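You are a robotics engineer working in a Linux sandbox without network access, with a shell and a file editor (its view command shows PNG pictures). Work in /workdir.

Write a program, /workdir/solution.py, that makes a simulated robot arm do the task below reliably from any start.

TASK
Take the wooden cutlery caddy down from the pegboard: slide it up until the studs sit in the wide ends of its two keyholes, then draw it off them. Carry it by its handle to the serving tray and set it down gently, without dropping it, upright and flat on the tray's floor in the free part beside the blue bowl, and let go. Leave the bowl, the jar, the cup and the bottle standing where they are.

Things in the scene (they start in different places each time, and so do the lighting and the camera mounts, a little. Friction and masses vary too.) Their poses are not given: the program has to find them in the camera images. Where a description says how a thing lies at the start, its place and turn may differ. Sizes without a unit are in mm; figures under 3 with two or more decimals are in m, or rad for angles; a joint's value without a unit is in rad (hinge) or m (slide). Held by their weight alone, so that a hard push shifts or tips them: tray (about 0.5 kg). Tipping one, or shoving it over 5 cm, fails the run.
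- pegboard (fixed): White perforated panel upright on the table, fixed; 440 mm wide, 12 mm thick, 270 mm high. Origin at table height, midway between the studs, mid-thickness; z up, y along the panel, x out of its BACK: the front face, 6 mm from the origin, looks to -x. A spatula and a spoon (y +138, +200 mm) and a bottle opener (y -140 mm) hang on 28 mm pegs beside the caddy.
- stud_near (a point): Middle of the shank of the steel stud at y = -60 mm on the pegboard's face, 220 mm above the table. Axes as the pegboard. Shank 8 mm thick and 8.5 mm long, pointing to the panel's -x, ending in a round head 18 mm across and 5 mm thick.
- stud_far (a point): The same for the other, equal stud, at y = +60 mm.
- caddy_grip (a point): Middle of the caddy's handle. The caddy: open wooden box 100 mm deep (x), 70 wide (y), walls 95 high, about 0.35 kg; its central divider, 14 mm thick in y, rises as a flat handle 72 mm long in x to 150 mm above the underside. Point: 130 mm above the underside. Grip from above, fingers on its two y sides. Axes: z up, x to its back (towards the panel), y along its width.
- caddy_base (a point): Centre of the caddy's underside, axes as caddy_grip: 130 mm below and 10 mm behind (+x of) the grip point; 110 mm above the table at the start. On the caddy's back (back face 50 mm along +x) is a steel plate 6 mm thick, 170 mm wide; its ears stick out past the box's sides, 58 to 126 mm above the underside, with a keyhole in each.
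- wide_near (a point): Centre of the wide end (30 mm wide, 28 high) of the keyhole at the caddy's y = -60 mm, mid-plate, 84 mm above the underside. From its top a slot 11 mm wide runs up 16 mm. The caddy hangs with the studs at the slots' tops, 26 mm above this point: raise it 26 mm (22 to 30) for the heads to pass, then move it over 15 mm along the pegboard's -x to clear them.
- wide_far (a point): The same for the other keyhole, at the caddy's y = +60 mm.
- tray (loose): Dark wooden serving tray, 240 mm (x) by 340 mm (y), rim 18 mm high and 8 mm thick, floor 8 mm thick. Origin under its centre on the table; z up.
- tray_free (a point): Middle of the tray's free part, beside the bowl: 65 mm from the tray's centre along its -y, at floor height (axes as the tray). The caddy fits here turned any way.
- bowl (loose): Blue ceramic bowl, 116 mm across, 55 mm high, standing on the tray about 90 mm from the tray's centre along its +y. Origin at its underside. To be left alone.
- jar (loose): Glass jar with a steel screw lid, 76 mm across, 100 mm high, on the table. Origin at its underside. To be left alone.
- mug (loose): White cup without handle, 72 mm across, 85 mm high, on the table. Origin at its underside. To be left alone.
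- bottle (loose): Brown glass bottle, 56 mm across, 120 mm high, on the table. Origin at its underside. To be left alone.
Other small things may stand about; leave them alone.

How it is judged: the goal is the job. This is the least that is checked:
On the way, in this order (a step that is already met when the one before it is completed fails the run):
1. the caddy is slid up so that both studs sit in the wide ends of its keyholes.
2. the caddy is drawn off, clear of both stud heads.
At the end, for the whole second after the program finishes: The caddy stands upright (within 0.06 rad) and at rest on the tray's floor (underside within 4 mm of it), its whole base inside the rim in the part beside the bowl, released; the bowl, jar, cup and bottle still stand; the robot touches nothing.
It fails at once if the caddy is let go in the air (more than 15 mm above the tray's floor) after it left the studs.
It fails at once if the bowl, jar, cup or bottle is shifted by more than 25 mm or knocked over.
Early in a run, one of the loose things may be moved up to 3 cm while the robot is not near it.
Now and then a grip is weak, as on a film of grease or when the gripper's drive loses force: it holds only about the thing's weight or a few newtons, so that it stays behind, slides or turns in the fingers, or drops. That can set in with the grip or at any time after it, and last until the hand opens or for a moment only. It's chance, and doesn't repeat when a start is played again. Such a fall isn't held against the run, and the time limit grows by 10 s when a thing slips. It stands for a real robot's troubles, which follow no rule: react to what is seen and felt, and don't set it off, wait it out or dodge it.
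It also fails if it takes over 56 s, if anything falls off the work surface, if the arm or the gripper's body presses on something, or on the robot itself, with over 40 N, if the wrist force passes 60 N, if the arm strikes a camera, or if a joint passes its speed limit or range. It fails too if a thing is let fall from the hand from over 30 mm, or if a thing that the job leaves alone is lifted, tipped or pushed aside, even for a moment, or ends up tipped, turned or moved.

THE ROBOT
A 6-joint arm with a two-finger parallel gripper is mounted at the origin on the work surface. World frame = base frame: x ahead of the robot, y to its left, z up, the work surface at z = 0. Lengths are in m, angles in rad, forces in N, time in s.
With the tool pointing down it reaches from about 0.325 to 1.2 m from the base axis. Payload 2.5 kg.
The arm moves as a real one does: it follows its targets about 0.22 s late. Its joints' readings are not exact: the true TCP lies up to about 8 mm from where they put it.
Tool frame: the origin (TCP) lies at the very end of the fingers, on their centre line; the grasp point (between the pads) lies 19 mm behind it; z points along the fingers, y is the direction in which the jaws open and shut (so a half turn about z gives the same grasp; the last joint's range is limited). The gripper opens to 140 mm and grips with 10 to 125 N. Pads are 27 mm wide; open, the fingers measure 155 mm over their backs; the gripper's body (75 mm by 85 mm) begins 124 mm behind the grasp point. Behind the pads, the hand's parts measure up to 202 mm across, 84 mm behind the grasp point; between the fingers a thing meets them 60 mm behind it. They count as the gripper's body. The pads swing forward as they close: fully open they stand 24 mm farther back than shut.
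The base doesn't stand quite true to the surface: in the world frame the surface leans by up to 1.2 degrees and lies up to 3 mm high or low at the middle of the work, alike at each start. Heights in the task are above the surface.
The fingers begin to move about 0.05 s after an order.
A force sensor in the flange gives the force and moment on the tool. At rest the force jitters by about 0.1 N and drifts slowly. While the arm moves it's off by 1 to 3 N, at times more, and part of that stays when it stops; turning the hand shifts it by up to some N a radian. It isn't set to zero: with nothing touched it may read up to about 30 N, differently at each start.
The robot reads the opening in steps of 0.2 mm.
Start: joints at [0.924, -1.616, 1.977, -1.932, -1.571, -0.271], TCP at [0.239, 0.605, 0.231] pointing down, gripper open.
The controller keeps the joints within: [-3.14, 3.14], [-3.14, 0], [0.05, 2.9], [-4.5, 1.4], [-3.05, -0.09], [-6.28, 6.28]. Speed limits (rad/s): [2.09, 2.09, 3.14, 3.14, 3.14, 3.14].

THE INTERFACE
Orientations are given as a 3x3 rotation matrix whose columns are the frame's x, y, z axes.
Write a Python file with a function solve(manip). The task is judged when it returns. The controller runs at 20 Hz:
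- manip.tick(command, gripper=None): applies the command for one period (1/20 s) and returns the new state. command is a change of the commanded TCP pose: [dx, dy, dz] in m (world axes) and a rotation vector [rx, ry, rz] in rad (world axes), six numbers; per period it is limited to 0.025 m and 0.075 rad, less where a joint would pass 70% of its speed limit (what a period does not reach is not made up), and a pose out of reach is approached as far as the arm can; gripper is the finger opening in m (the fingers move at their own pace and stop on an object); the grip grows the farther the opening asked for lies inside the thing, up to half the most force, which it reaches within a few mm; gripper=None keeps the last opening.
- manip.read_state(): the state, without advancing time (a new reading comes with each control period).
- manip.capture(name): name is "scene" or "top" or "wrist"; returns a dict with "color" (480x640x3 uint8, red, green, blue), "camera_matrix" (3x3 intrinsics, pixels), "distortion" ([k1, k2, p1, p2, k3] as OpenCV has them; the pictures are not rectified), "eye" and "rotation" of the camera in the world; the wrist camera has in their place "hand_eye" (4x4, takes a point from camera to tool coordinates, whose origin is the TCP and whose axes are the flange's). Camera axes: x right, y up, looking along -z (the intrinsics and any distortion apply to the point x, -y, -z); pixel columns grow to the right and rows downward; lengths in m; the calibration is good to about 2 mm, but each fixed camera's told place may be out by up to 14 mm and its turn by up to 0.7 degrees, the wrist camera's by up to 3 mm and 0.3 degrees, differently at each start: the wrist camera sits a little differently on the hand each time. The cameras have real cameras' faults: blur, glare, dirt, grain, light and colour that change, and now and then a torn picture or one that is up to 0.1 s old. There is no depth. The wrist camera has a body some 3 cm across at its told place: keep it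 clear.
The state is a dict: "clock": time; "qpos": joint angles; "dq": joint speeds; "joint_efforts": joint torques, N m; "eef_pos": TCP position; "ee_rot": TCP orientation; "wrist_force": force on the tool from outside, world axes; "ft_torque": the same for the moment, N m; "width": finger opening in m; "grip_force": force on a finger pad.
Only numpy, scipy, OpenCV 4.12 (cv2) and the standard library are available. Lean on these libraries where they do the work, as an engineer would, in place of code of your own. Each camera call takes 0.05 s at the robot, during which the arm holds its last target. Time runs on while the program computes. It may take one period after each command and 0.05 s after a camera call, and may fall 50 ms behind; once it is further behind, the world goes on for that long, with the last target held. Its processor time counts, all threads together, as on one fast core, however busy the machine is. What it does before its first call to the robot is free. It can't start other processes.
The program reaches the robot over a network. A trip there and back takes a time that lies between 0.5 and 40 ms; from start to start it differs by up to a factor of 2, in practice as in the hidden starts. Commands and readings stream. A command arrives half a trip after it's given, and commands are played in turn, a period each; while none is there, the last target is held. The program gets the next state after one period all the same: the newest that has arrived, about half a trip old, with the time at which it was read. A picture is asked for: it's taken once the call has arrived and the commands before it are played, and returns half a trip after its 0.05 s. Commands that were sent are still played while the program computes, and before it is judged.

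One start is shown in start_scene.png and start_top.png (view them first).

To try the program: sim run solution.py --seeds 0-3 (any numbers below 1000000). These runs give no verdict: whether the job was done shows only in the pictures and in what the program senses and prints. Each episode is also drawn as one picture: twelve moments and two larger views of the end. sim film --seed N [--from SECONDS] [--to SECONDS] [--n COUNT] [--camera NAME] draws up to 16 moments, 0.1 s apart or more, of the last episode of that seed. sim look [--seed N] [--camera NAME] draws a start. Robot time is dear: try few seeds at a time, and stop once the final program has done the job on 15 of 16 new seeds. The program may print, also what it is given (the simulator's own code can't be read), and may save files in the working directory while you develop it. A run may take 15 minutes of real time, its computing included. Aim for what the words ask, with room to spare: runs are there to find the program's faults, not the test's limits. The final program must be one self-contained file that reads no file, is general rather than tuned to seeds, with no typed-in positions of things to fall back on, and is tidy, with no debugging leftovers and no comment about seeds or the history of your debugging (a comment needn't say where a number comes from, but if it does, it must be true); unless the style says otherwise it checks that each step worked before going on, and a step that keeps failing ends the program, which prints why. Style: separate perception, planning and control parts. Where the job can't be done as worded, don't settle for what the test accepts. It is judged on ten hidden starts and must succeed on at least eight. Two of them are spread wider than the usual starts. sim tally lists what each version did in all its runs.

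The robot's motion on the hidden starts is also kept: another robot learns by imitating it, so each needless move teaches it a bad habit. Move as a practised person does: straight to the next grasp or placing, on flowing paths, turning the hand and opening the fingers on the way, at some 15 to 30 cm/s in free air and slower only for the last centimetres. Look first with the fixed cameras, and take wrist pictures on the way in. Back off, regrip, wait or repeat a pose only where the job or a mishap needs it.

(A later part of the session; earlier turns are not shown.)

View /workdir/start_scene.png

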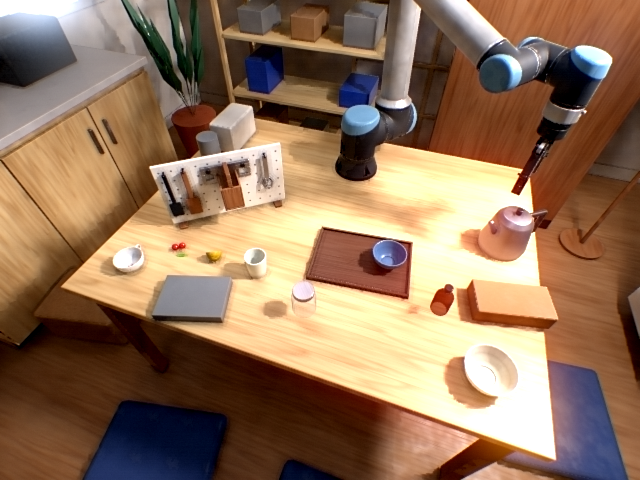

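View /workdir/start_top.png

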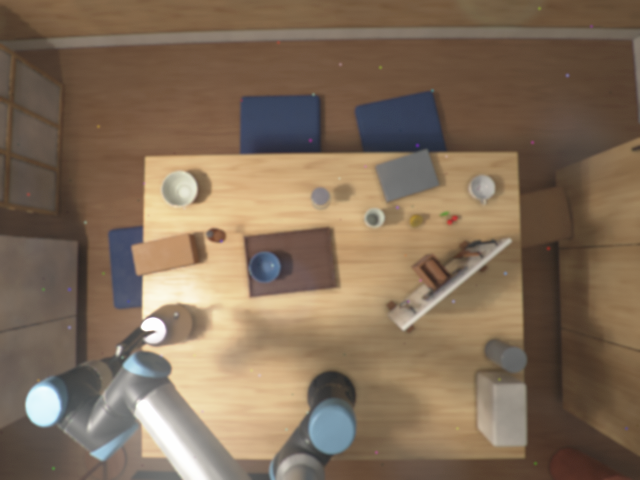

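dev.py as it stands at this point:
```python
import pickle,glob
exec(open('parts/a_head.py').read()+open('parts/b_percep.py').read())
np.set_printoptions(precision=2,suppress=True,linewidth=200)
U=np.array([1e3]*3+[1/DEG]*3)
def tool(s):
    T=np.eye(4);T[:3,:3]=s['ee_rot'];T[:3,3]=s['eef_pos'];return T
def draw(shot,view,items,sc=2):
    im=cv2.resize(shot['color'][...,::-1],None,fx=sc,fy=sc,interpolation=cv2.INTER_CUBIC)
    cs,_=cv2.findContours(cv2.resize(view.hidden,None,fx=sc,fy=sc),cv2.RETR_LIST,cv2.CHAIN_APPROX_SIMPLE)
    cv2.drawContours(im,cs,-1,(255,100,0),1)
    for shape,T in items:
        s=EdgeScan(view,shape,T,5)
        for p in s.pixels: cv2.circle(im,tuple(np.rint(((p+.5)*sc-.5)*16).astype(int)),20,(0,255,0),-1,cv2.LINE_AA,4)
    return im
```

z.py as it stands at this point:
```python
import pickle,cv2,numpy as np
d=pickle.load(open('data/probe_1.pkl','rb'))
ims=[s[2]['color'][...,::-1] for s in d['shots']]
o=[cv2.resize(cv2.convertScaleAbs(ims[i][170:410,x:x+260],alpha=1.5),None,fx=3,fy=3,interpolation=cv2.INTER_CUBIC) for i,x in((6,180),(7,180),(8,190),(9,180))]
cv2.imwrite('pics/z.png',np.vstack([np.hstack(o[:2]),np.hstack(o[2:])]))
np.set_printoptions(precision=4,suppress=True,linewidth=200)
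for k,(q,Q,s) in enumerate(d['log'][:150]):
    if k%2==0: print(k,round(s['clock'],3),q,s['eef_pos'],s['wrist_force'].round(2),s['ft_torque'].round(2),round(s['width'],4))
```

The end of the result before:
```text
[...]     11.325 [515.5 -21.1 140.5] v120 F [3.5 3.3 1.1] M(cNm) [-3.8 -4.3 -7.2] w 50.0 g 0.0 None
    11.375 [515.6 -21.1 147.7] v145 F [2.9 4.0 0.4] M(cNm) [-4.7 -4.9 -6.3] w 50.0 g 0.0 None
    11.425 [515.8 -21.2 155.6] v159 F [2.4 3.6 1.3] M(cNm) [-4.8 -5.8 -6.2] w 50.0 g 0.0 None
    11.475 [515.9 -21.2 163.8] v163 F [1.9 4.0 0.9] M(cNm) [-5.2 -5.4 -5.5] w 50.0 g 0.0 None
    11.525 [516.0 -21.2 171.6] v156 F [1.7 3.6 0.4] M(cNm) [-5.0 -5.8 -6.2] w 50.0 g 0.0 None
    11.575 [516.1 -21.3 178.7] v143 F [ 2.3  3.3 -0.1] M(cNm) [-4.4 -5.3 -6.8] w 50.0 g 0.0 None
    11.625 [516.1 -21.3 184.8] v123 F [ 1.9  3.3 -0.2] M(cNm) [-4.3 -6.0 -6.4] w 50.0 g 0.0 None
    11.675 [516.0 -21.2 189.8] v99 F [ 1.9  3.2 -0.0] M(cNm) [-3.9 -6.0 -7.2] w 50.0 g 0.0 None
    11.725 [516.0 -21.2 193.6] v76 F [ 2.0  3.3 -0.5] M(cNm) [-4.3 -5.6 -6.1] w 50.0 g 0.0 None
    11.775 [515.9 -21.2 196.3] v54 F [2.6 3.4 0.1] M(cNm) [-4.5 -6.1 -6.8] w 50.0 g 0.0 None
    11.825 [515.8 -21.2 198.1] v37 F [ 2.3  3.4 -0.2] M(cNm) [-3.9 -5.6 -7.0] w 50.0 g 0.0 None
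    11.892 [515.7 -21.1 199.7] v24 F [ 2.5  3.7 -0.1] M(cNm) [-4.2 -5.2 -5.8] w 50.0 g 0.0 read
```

```bash
cd /workdir; cat >> dev.py <<'E'
def replay(name):
    """yield (time, shot, view, tool, width) for the wrist pictures of a log; also the traces"""
    L=pickle.load(open(f'data/{name}.pkl','rb'));tr=[e for e in L if e[0]=='trace']
    pads=[e for e in tr if e[2]=='pads'][0][3][0];out=[];prev=None
    for i,e in enumerate(L):
        if e[0] in('tick','read'): prev=e[1]
        if e[0]=='shot' and e[1]=='wrist' and e[3]>0.5:
            s1=[x for x in L[i:] if x[0] in('tick','read')][0][1]
            a,b=tool(s1),tool(prev);T=moved(a,difference(a,b)*min(1,.05/max(s1['clock']-prev['clock'],1e-3)))
            v=View(e[2],T@inverse(pads)@e[2]['hand_eye'])
            for h in finger_hulls(s1['width']): v.hide(apply(T,h))
            out.append((e[3],e[2],v,T,s1['width']))
    return out,tr
GRIP0=pose((-0.010,0,0.111),(0,np.pi,0))
E
cat > t2.py <<'E'
from dev import *
ims=[]
for name in('b_1','b_2','b_3'):
    P,tr=replay(name)
    T0=[e for e in tr if e[2]=='tray'][-1][3][0];T0=pose((*T0[:2,3],0.002),(0,0,rotvec(T0)[2]))@pose(turn=(-.8*DEG,0,0))
    print(name,[e[4] for e in tr if e[2]=='contact'])
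    for t,shot,v,T,w in P:
        if w<.02:
            for lo,hi in CADDY.boxes: v.hide(apply(T@inverse(GRIP0),list(itertools.product(*zip(lo-.003,hi+.003)))))
        f=fit_shape(v,TRAY,T0,np.array([30,30,10,.3,.3,5])/U,grid(np.array([20,20,0,0,0,0])/U,[.004]*6))
        b=fit_shape(v,BOWL,f.pose@pose((0,.09,.008)),np.array([30,30,20,0,0,0])/U,grid(np.array([30,30,12,0,0,0])/U,[.003]*6),50)
        if f.count>40:
            print('%.2f'%t,f.pose[:3,3]*1e3,np.array(f[1:]),'bowl',b.pose[:3,3]*1e3-[0,0,8],np.array(b[1:]))
            last=draw(shot,v,[(TRAY,f.pose),(BOWL,b.pose)],2)[:800,200:1200]
            if name=='b_1' and (t<4 or 9<t<9.2) or name=='b_2' and (t<4 or 10.1<t<10.3): ims.append(last)
cv2.imwrite('pics/z.png',np.vstack([np.hstack(ims[:2]),np.hstack(ims[2:4])]))
E
python3 t2.py
```

View /workdir/pics/z.png

```text
b_1 ['10.20 contact [515.2 -21.0 121.7 | -179.68 1.41 91.15]']
2.94 [513.67  40.09  -2.22] [  0.82 127.  ] bowl [508.79 131.02   1.18] [ 0.86 36.  ]
4.07 [514.93  32.88  -6.24] [ 0.87 58.  ] bowl [514.12 122.98  -7.48] [0. 0.]
7.93 [500.33  34.74   2.  ] [ 0.87 43.  ] bowl [498.62 124.83   0.71] [0. 0.]
8.30 [513.17  37.7   -8.87] [ 0.88 68.  ] bowl [511.11 127.78 -10.16] [0. 0.]
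8.68 [513.3   34.13 -10.25] [ 0.88 65.  ] bowl [507.56 134.18  -7.03] [ 0.91 12.  ]
9.04 [517.28  41.23   1.29] [ 0.87 81.  ] bowl [509.64 133.79 -12.23] [ 0.68 23.  ]
9.42 [517.55  40.62   1.04] [ 0.93 77.  ] bowl [510.25 132.53  -7.94] [ 0.69 23.  ]
9.78 [517.52  40.98   1.23] [ 0.93 66.  ] bowl [510.56 133.37  -8.8 ] [ 0.69 20.  ]
10.60 [517.38  41.08   1.54] [ 0.93 63.  ] bowl [509.93 132.87   3.19] [ 0.78 18.  ]
11.82 [517.64  36.68   1.59] [ 0.94 78.  ] bowl [510.66 133.18  -9.14] [ 0.71 22.  ]
b_2 ['12.01 contact [547.8 104.9 120.6 | -179.97 1.71 80.07]']
3.07 [560.45 159.23   3.86] [  0.85 101.  ] bowl [576.7  260.8    6.35] [ 0.88 18.  ]
4.24 [561.95 150.77   4.68] [ 0.81 56.  ] bowl [578.2 239.4   3.4] [0. 0.]
4.58 [561.81 152.03   3.5 ] [ 0.77 42.  ] bowl [578.45 240.58   2.24] [0. 0.]
8.61 [559.24 156.61   2.  ] [ 0.73 48.  ] bowl [574.87 245.34   0.74] [0. 0.]
8.98 [557.32 160.03   3.12] [ 0.83 69.  ] bowl [572.41 248.86   1.86] [0. 0.]
9.37 [558.64 161.06   1.42] [ 0.83 70.  ] bowl [574.64 270.88 -12.09] [0. 0.]
9.74 [558.2  164.     0.28] [ 0.89 81.  ] bowl [573.57 269.2   -4.56] [ 0.87 17.  ]
10.12 [558.96 164.25  -0.1 ] [ 0.92 84.  ] bowl [575.   266.96  -3.75] [ 0.89 22.  ]
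10.50 [559.03 166.16  -1.18] [ 0.95 70.  ] bowl [574.74 267.28  -5.27] [ 0.88 20.  ]
10.88 [558.53 164.14   0.61] [ 0.93 65.  ] bowl [574.66 267.58  -2.98] [ 0.88 18.  ]
12.41 [558.28 164.18   0.58] [ 0.92 63.  ] bowl [574.38 267.82  -3.43] [ 0.88 16.  ]
13.64 [558.05 160.69   0.83] [ 0.95 77.  ] bowl [574.86 267.42  -2.64] [ 0.88 20.  ]
b_3 ['11.76 contact [576.2 84.1 120.2 | -179.56 1.53 90.49]']
3.14 [574.57 140.32   2.42] [ 0.9 82. ] bowl [574.45 230.43   1.19] [0. 0.]
8.95 [572.43 140.6   -4.63] [ 0.83 58.  ] bowl [571.52 230.7   -5.89] [0. 0.]
9.32 [574.5  141.76   0.62] [ 0.91 58.  ] bowl [573.88 231.86  -0.64] [0. 0.]
9.68 [574.6  145.61  -0.06] [ 0.91 79.  ] bowl [570.74 251.55  -9.03] [ 0.93 15.  ]
10.06 [574.62 146.84  -0.38] [ 0.92 82.  ] bowl [571.83 249.07  -4.94] [ 0.92 21.  ]
10.43 [574.54 146.76  -0.27] [ 0.93 68.  ] bowl [571.58 249.35  -6.18] [ 0.92 18.  ]
10.79 [574.59 149.63   0.13] [ 0.94 64.  ] bowl [571.49 249.88  -6.4 ] [ 0.92 16.  ]
12.16 [574.39 160.41   0.16] [ 0.96 61.  ] bowl [571.32 250.05  -5.62] [ 0.92 16.  ]
13.38 [574.48 142.33   0.46] [ 0.96 75.  ] bowl [571.66 249.38  -3.71] [ 0.92 20.  ]
```

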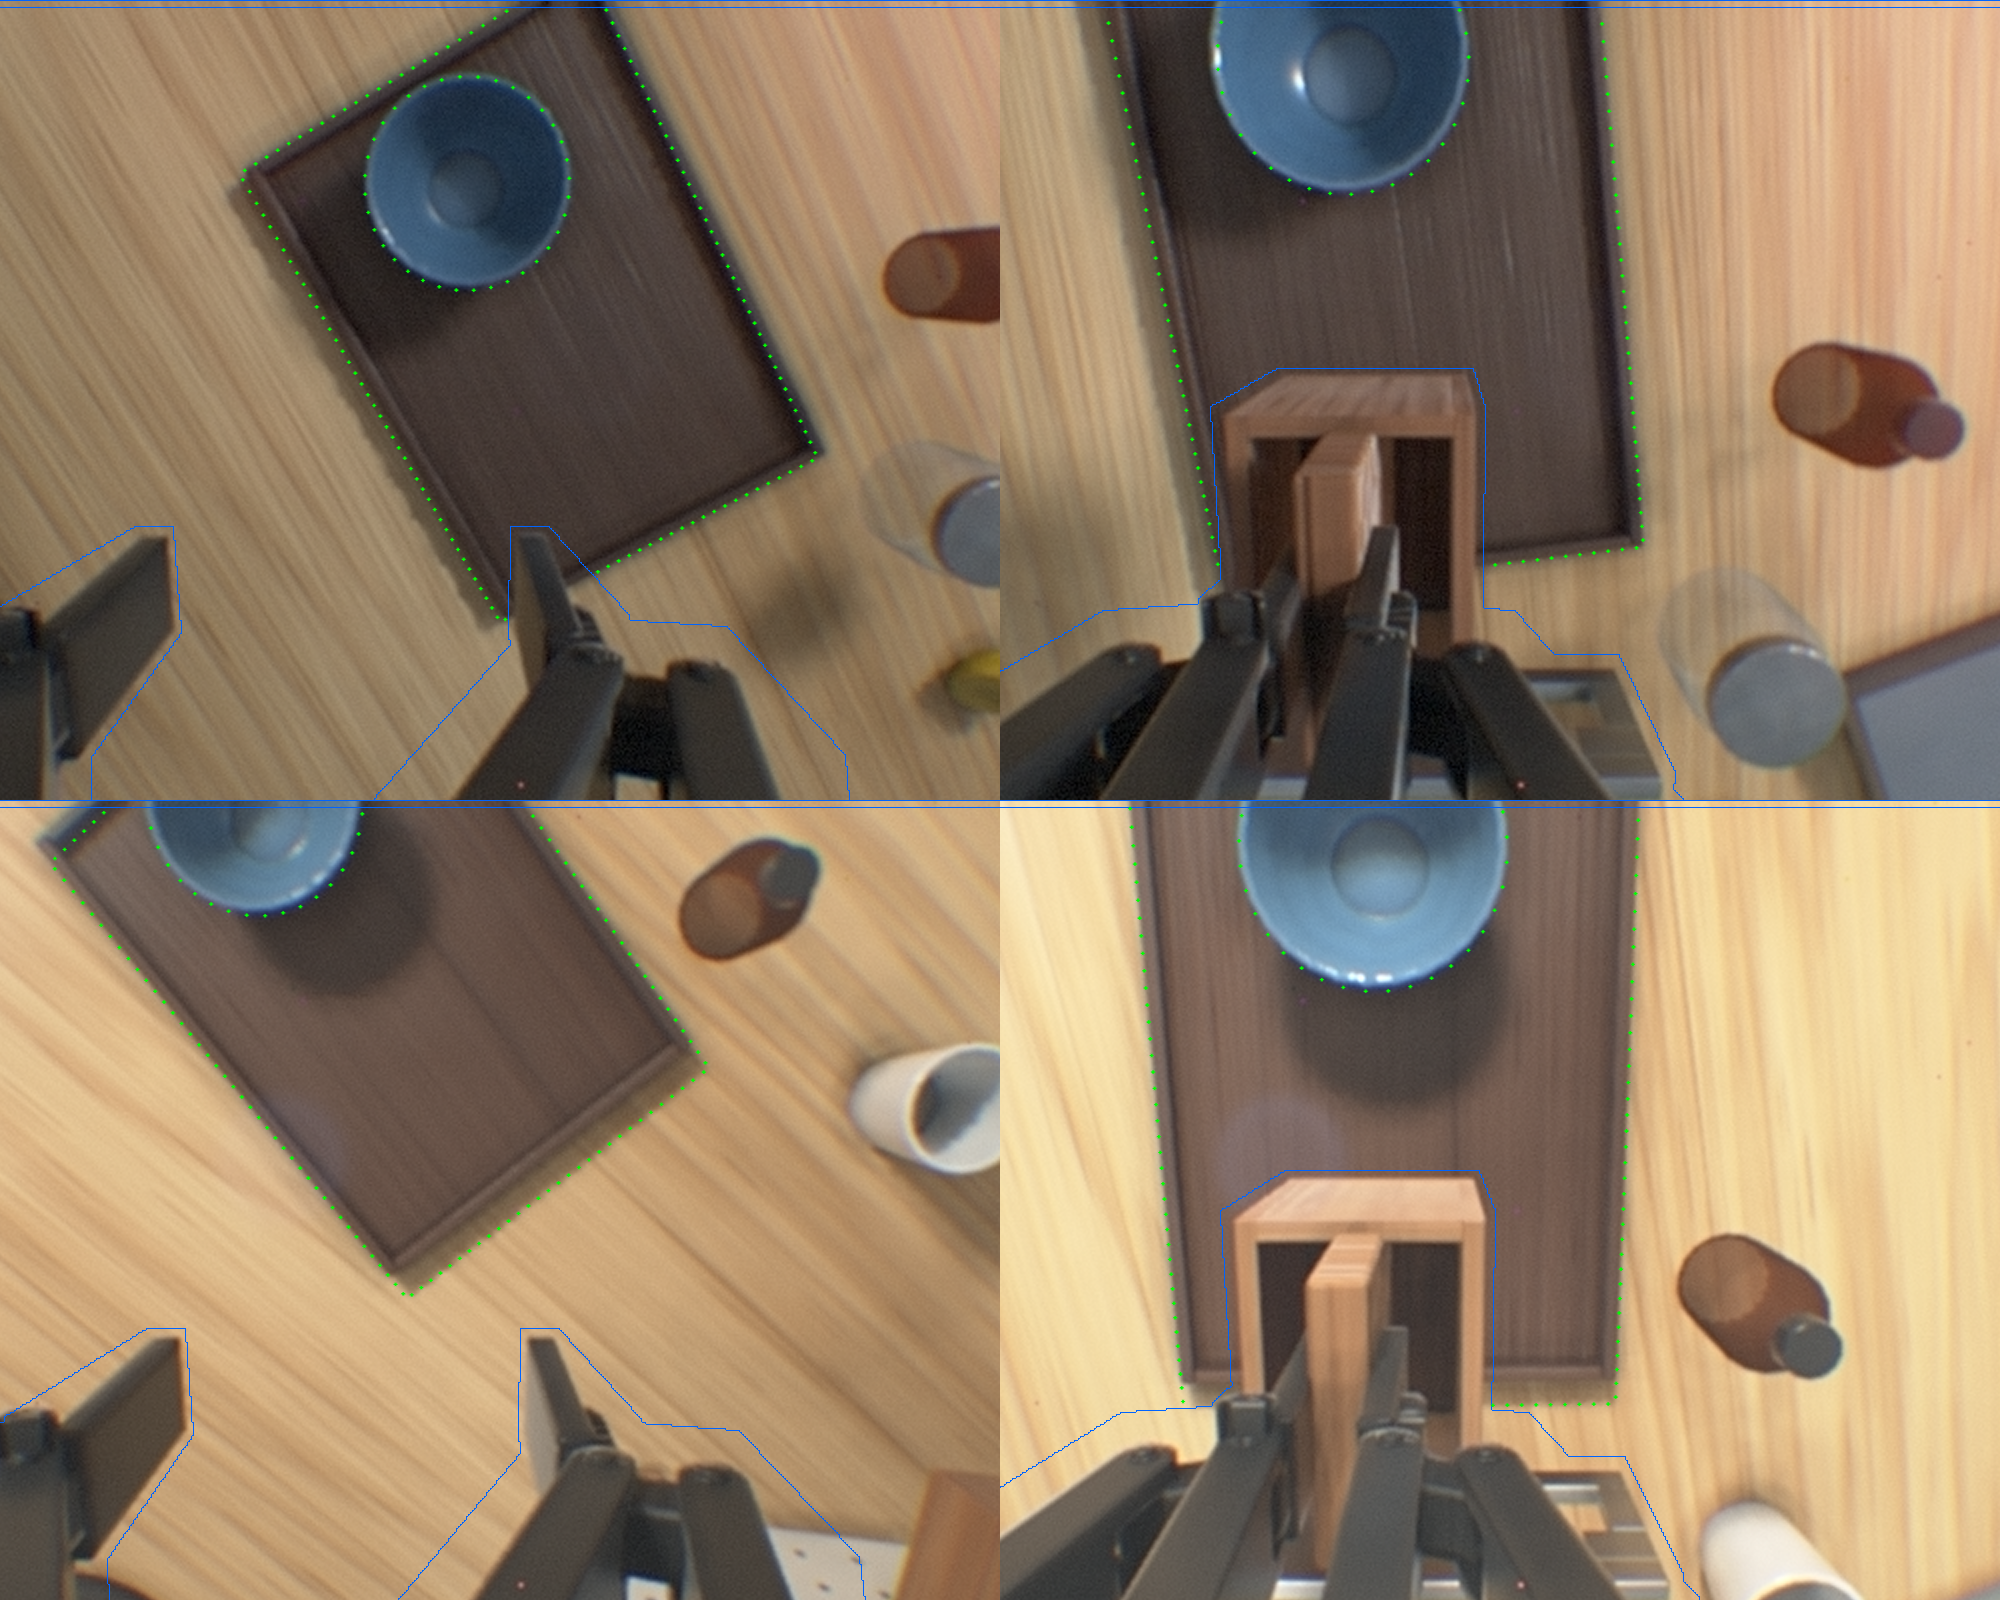

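```bash
cd /workdir; cat > t2.py <<'E'
from dev import *
import sys
def tray(tone,inner):
    s=Shape().box((-120,-170,0),(120,170,18),tone,(8,8,18))
    if inner:
        for k in(-1,1):
            s.edge((112*k,-160,18),(112*k,160,18),(-k,0,0),inner,16);s.edge((-110,162*k,18),(110,162*k,18),(0,-k,0),inner,16)
    return s
def bowl(tone):
    b=bowl_shape();b.rows[:,5]=tone;return b
TR=[tray(DARK,None),tray((0,-1,.7),None),tray((-.5,-.7,.9),None),tray((0,-1,.5),DARK),tray((0,-1.3,1),(-.2,-.2,0))]
BW=[bowl(BLUE),bowl((0,0,1)),bowl((-.3,.3,.5))]
for name in sys.argv[1:]:
    P,tr=replay(name)
    T0=[e for e in tr if e[2]=='tray'][-1][3][0];T0=pose((*T0[:2,3],-0.004),(0,0,rotvec(T0)[2]))@pose(turn=(-.8*DEG,0,0))
    print(name,[e[4] for e in tr if e[2]=='contact'])
    for t,shot,v,T,w in P:
        if w<.02:
            for lo,hi in CADDY.boxes: v.hide(apply(T@inverse(GRIP0),list(itertools.product(*zip(lo-.003,hi+.003)))))
        o='%5.2f'%t;ok=False
        for s in TR:
            f=fit_shape(v,s,T0,np.array([30,30,10,.3,.3,5])/U,grid(np.array([20,20,10,0,0,0])/U,[.003,.003,.005,1,1,1]),40)
            o+=' | %5.1f %5.1f %5.1f %.2f'%(*(f.pose[:3,3]-[*T0[:2,3],0])*1e3,f.support);ok|=f.count>60
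        for s in BW:
            b=fit_shape(v,s,f.pose@pose((0,.09,.008)),np.array([30,30,20,0,0,0])/U,grid(np.array([30,30,12,0,0,0])/U,[.003]*6),50)
            o+=' B %5.1f %.2f'%(b.pose[2,3]*1e3-8,b.support)
        if ok: print(o)
E
python3 t2.py b_1 b_2 b_3
```

```text
b_1 ['10.20 contact [515.2 -21.0 121.7 | -179.68 1.41 91.15]']
 2.94 |  -0.2   3.7  -2.3 0.82 |   3.8   4.2   1.4 0.66 |   3.9   4.6   2.5 0.69 |   4.7   4.1   0.4 0.67 |   4.1   4.3   1.4 0.64 B   0.8 0.86 B   1.5 0.97 B   1.7 0.93
 4.07 |   1.0  -3.5  -6.6 0.87 |   1.7  -1.7  -4.9 0.63 |   2.6  -1.0   0.2 0.68 |   2.9  -3.4   4.3 0.53 |   2.8  -1.5   0.1 0.53 B  -1.1 0.00 B  -1.1 0.00 B  -1.1 0.00
 8.30 |  -0.8   1.3  -9.0 0.88 |   2.6   3.0   2.8 0.65 |   2.3   3.9   4.2 0.64 |   2.8   2.1   2.1 0.61 |   2.6   3.5   2.4 0.55 B   1.2 0.00 B   1.2 0.00 B   1.2 0.00
 8.68 |  -0.6  -2.3 -10.4 0.88 |   3.2   2.1   2.2 0.64 |   2.9   2.9   3.9 0.64 |   3.7   1.8   2.6 0.72 |   3.4   2.7   1.8 0.63 B   3.4 0.00 B  -5.7 0.00 B  -5.7 0.00
 9.04 |  -0.5   0.3 -10.8 0.87 |   3.3   5.2   1.8 0.68 |   2.9   6.2   4.7 0.63 |   3.7   5.0   1.5 0.80 |   3.6   5.5   2.1 0.70 B  -3.8 0.76 B  -1.8 0.98 B  -1.8 0.94
 9.42 |  -0.1  -0.8  -9.8 0.93 |   3.6   4.5   1.4 0.76 |   3.5   4.9   2.9 0.77 |   3.8   4.1   1.0 0.74 |   3.7   4.4   1.5 0.68 B  -8.1 0.69 B  -2.3 0.98 B  -2.3 0.94
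 9.78 |  -0.0  -0.1  -7.9 0.93 |   3.6   4.8   1.6 0.78 |   3.5   5.2   2.9 0.79 |   3.7   4.9   1.4 0.72 |   3.6   5.0   1.8 0.67 B   3.0 0.74 B  -1.9 0.98 B  -1.7 0.94
10.60 |  -0.2  -0.0  -6.8 0.93 |   3.5   4.9   2.0 0.79 |   3.4   5.2   3.2 0.80 |   3.5   4.9   1.7 0.72 |   3.5   5.0   2.2 0.68 B   2.6 0.78 B   0.1 0.98 B   0.1 0.94
11.82 |   0.0  -5.0  -8.8 0.95 |   3.9  -8.4   2.1 0.77 |   3.8  -7.6   3.4 0.79 |   3.9  -8.3   1.9 0.76 |   3.9  -7.8   2.4 0.70 B  -9.1 0.71 B  -0.9 0.98 B  -1.2 0.94
b_2 ['12.01 contact [547.8 104.9 120.6 | -179.97 1.71 80.07]']
 3.07 |   1.9  -4.9   3.9 0.85 |   4.7   9.3   3.1 0.64 |   5.2   9.5   4.7 0.67 |   2.0  -4.7   4.7 0.65 |   5.0   9.9   4.2 0.55 B   7.6 0.88 B   4.3 0.96 B   4.6 0.91
 4.24 |   3.4 -13.4   4.6 0.81 |   7.5   6.3   4.9 0.61 |   7.8   6.5   6.3 0.71 |   3.2 -13.1   4.7 0.54 |   7.2   6.7   4.2 0.56 B   3.0 0.00 B   3.0 0.00 B   3.0 0.00
 8.61 |  -0.5  -3.5 -12.4 0.71 |  -0.2  -6.7   1.2 0.48 |   3.1  13.7   0.8 0.61 |   0.1  -7.2   1.5 0.46 |   2.5  13.8  -1.1 0.46 B  -2.4 0.00 B  -2.4 0.00 B  -2.4 0.00
 8.98 |  -1.2  -4.1   3.1 0.83 |  -1.6  -3.1   2.5 0.55 |  -1.3  -2.1   3.3 0.61 |  -1.6  -3.8   3.0 0.58 |  -1.7  -2.7   2.4 0.46 B   1.2 0.00 B   1.2 0.00 B   1.2 0.00
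 9.37 |   0.1  -3.1   1.4 0.83 |   0.1  -2.9   1.6 0.62 |   3.0  11.0   3.0 0.64 |  -0.2  -3.1   1.1 0.69 |   0.1  -2.4   1.5 0.55 B   0.3 0.00 B   0.3 0.00 B   0.3 0.00
 9.74 |  -0.3  -0.1   0.3 0.89 |  -0.3  -0.2   0.5 0.68 |  -0.1   0.2   2.1 0.69 |  -0.2   0.2   1.0 0.75 |  -0.3   0.0   1.2 0.60 B  -5.0 0.87 B  -4.8 0.97 B  -4.8 0.92
10.12 |   0.4   0.2  -0.1 0.91 |   0.4  -0.1   0.2 0.73 |   0.5   0.2   1.9 0.74 |   0.5   0.3   0.5 0.81 |   3.0  14.1   0.7 0.68 B  -3.6 0.89 B  -2.6 0.98 B  -2.5 0.94
10.50 |   0.5   2.0  -1.2 0.95 |   0.5   2.0  -0.8 0.78 |   0.2   0.0   0.6 0.80 |  -0.5  -3.2  -0.6 0.85 |  -0.4  -2.5  -0.2 0.71 B  -5.3 0.88 B  -5.1 0.98 B  -5.3 0.94
10.88 |   0.0   0.1   0.6 0.93 |   0.0   0.1   0.9 0.78 |   0.1   0.1   1.9 0.80 |   0.0   0.1   0.9 0.85 |   0.0   0.1   1.3 0.72 B  -3.6 0.88 B  -3.4 0.98 B  -3.6 0.93
12.41 |  -0.2   0.1   0.6 0.92 |  -0.2   0.1   0.8 0.78 |  -0.1   0.1   1.9 0.80 |  -0.2   0.1   0.9 0.83 |  -0.2   0.1   1.2 0.72 B  -3.6 0.88 B  -2.9 0.98 B  -3.1 0.94
13.64 |  -0.5  -3.5   0.8 0.95 |  -0.5  -3.5   1.1 0.79 |  -0.3  -3.3   2.4 0.80 |  -0.4  -3.3   1.3 0.83 |  -1.7 -10.5   1.8 0.69 B  -2.7 0.88 B  -2.3 0.97 B  -2.3 0.93
b_3 ['11.76 contact [576.2 84.1 120.2 | -179.56 1.53 90.49]']
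 3.14 |   0.0  -9.4   2.5 0.90 |   0.2   5.8   1.8 0.63 |   0.7   6.2   2.6 0.60 |   0.0  -9.2   2.9 0.69 |   0.3   6.3   2.3 0.58 B   1.1 0.00 B   1.1 0.00 B   1.1 0.00
 8.95 |  -2.8  -8.9  -6.9 0.82 |  -1.0   8.6  -0.2 0.58 |  -0.8   9.2   1.4 0.63 |  -0.5  -9.3   1.8 0.57 |  -0.3   9.4   2.0 0.57 B   0.8 0.00 B   0.8 0.00 B   0.8 0.00
 9.32 |  -0.1  -8.0   0.6 0.91 |  -0.1   6.7   0.8 0.64 |   0.1   7.4   3.1 0.64 |  -0.0  -7.5   1.5 0.77 |  -0.1  11.3   1.8 0.62 B   0.6 0.00 B   0.6 0.00 B   0.6 0.00
 9.68 |   0.0  -4.0  -0.1 0.91 |   0.0  -4.1   0.5 0.72 |   0.1  -3.6   2.8 0.70 |   0.0  -3.5   0.6 0.82 |   0.1  -3.7   1.4 0.70 B -10.0 0.93 B  -9.4 0.98 B -10.4 0.95
10.06 |   0.1  -2.9  -0.4 0.92 |   0.0  -3.0   0.3 0.75 |   0.1  -2.8   2.3 0.73 |   0.0  -2.6   0.3 0.82 |  -0.0  10.6   0.9 0.76 B  -5.0 0.92 B  -4.3 0.98 B  -4.4 0.95
10.43 |  -0.1   4.9  -0.4 0.93 |  -0.1   5.6   0.2 0.75 |   0.0   5.8   2.0 0.73 |  -0.1  11.0   0.1 0.86 |  -0.0  11.2   0.9 0.77 B  -5.8 0.92 B  -5.3 0.98 B  -5.4 0.95
10.79 |   0.0  -0.1   0.1 0.94 |   0.0  -0.2   0.7 0.79 |   0.1   0.5   2.1 0.77 |   0.0   0.0   0.6 0.87 |   0.1   0.1   1.3 0.80 B  -6.1 0.92 B  -5.4 0.98 B  -6.0 0.95
12.16 |   2.7   5.3  -9.7 0.96 |  -0.2  10.9   0.7 0.81 |  -0.1  11.2   1.9 0.80 |  -0.2  10.9   0.6 0.88 |  -0.1  11.1   1.2 0.84 B  -5.6 0.92 B  -5.6 0.98 B  -5.5 0.95
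13.38 |  -0.1  -7.4   0.5 0.96 |  -0.1  -7.3   1.1 0.81 |   0.0 -15.7   3.1 0.78 |  -0.1 -15.4   1.1 0.81 |  -0.0 -15.9   1.9 0.78 B  -3.7 0.92 B  -4.1 0.98 B  -4.3 0.95
```

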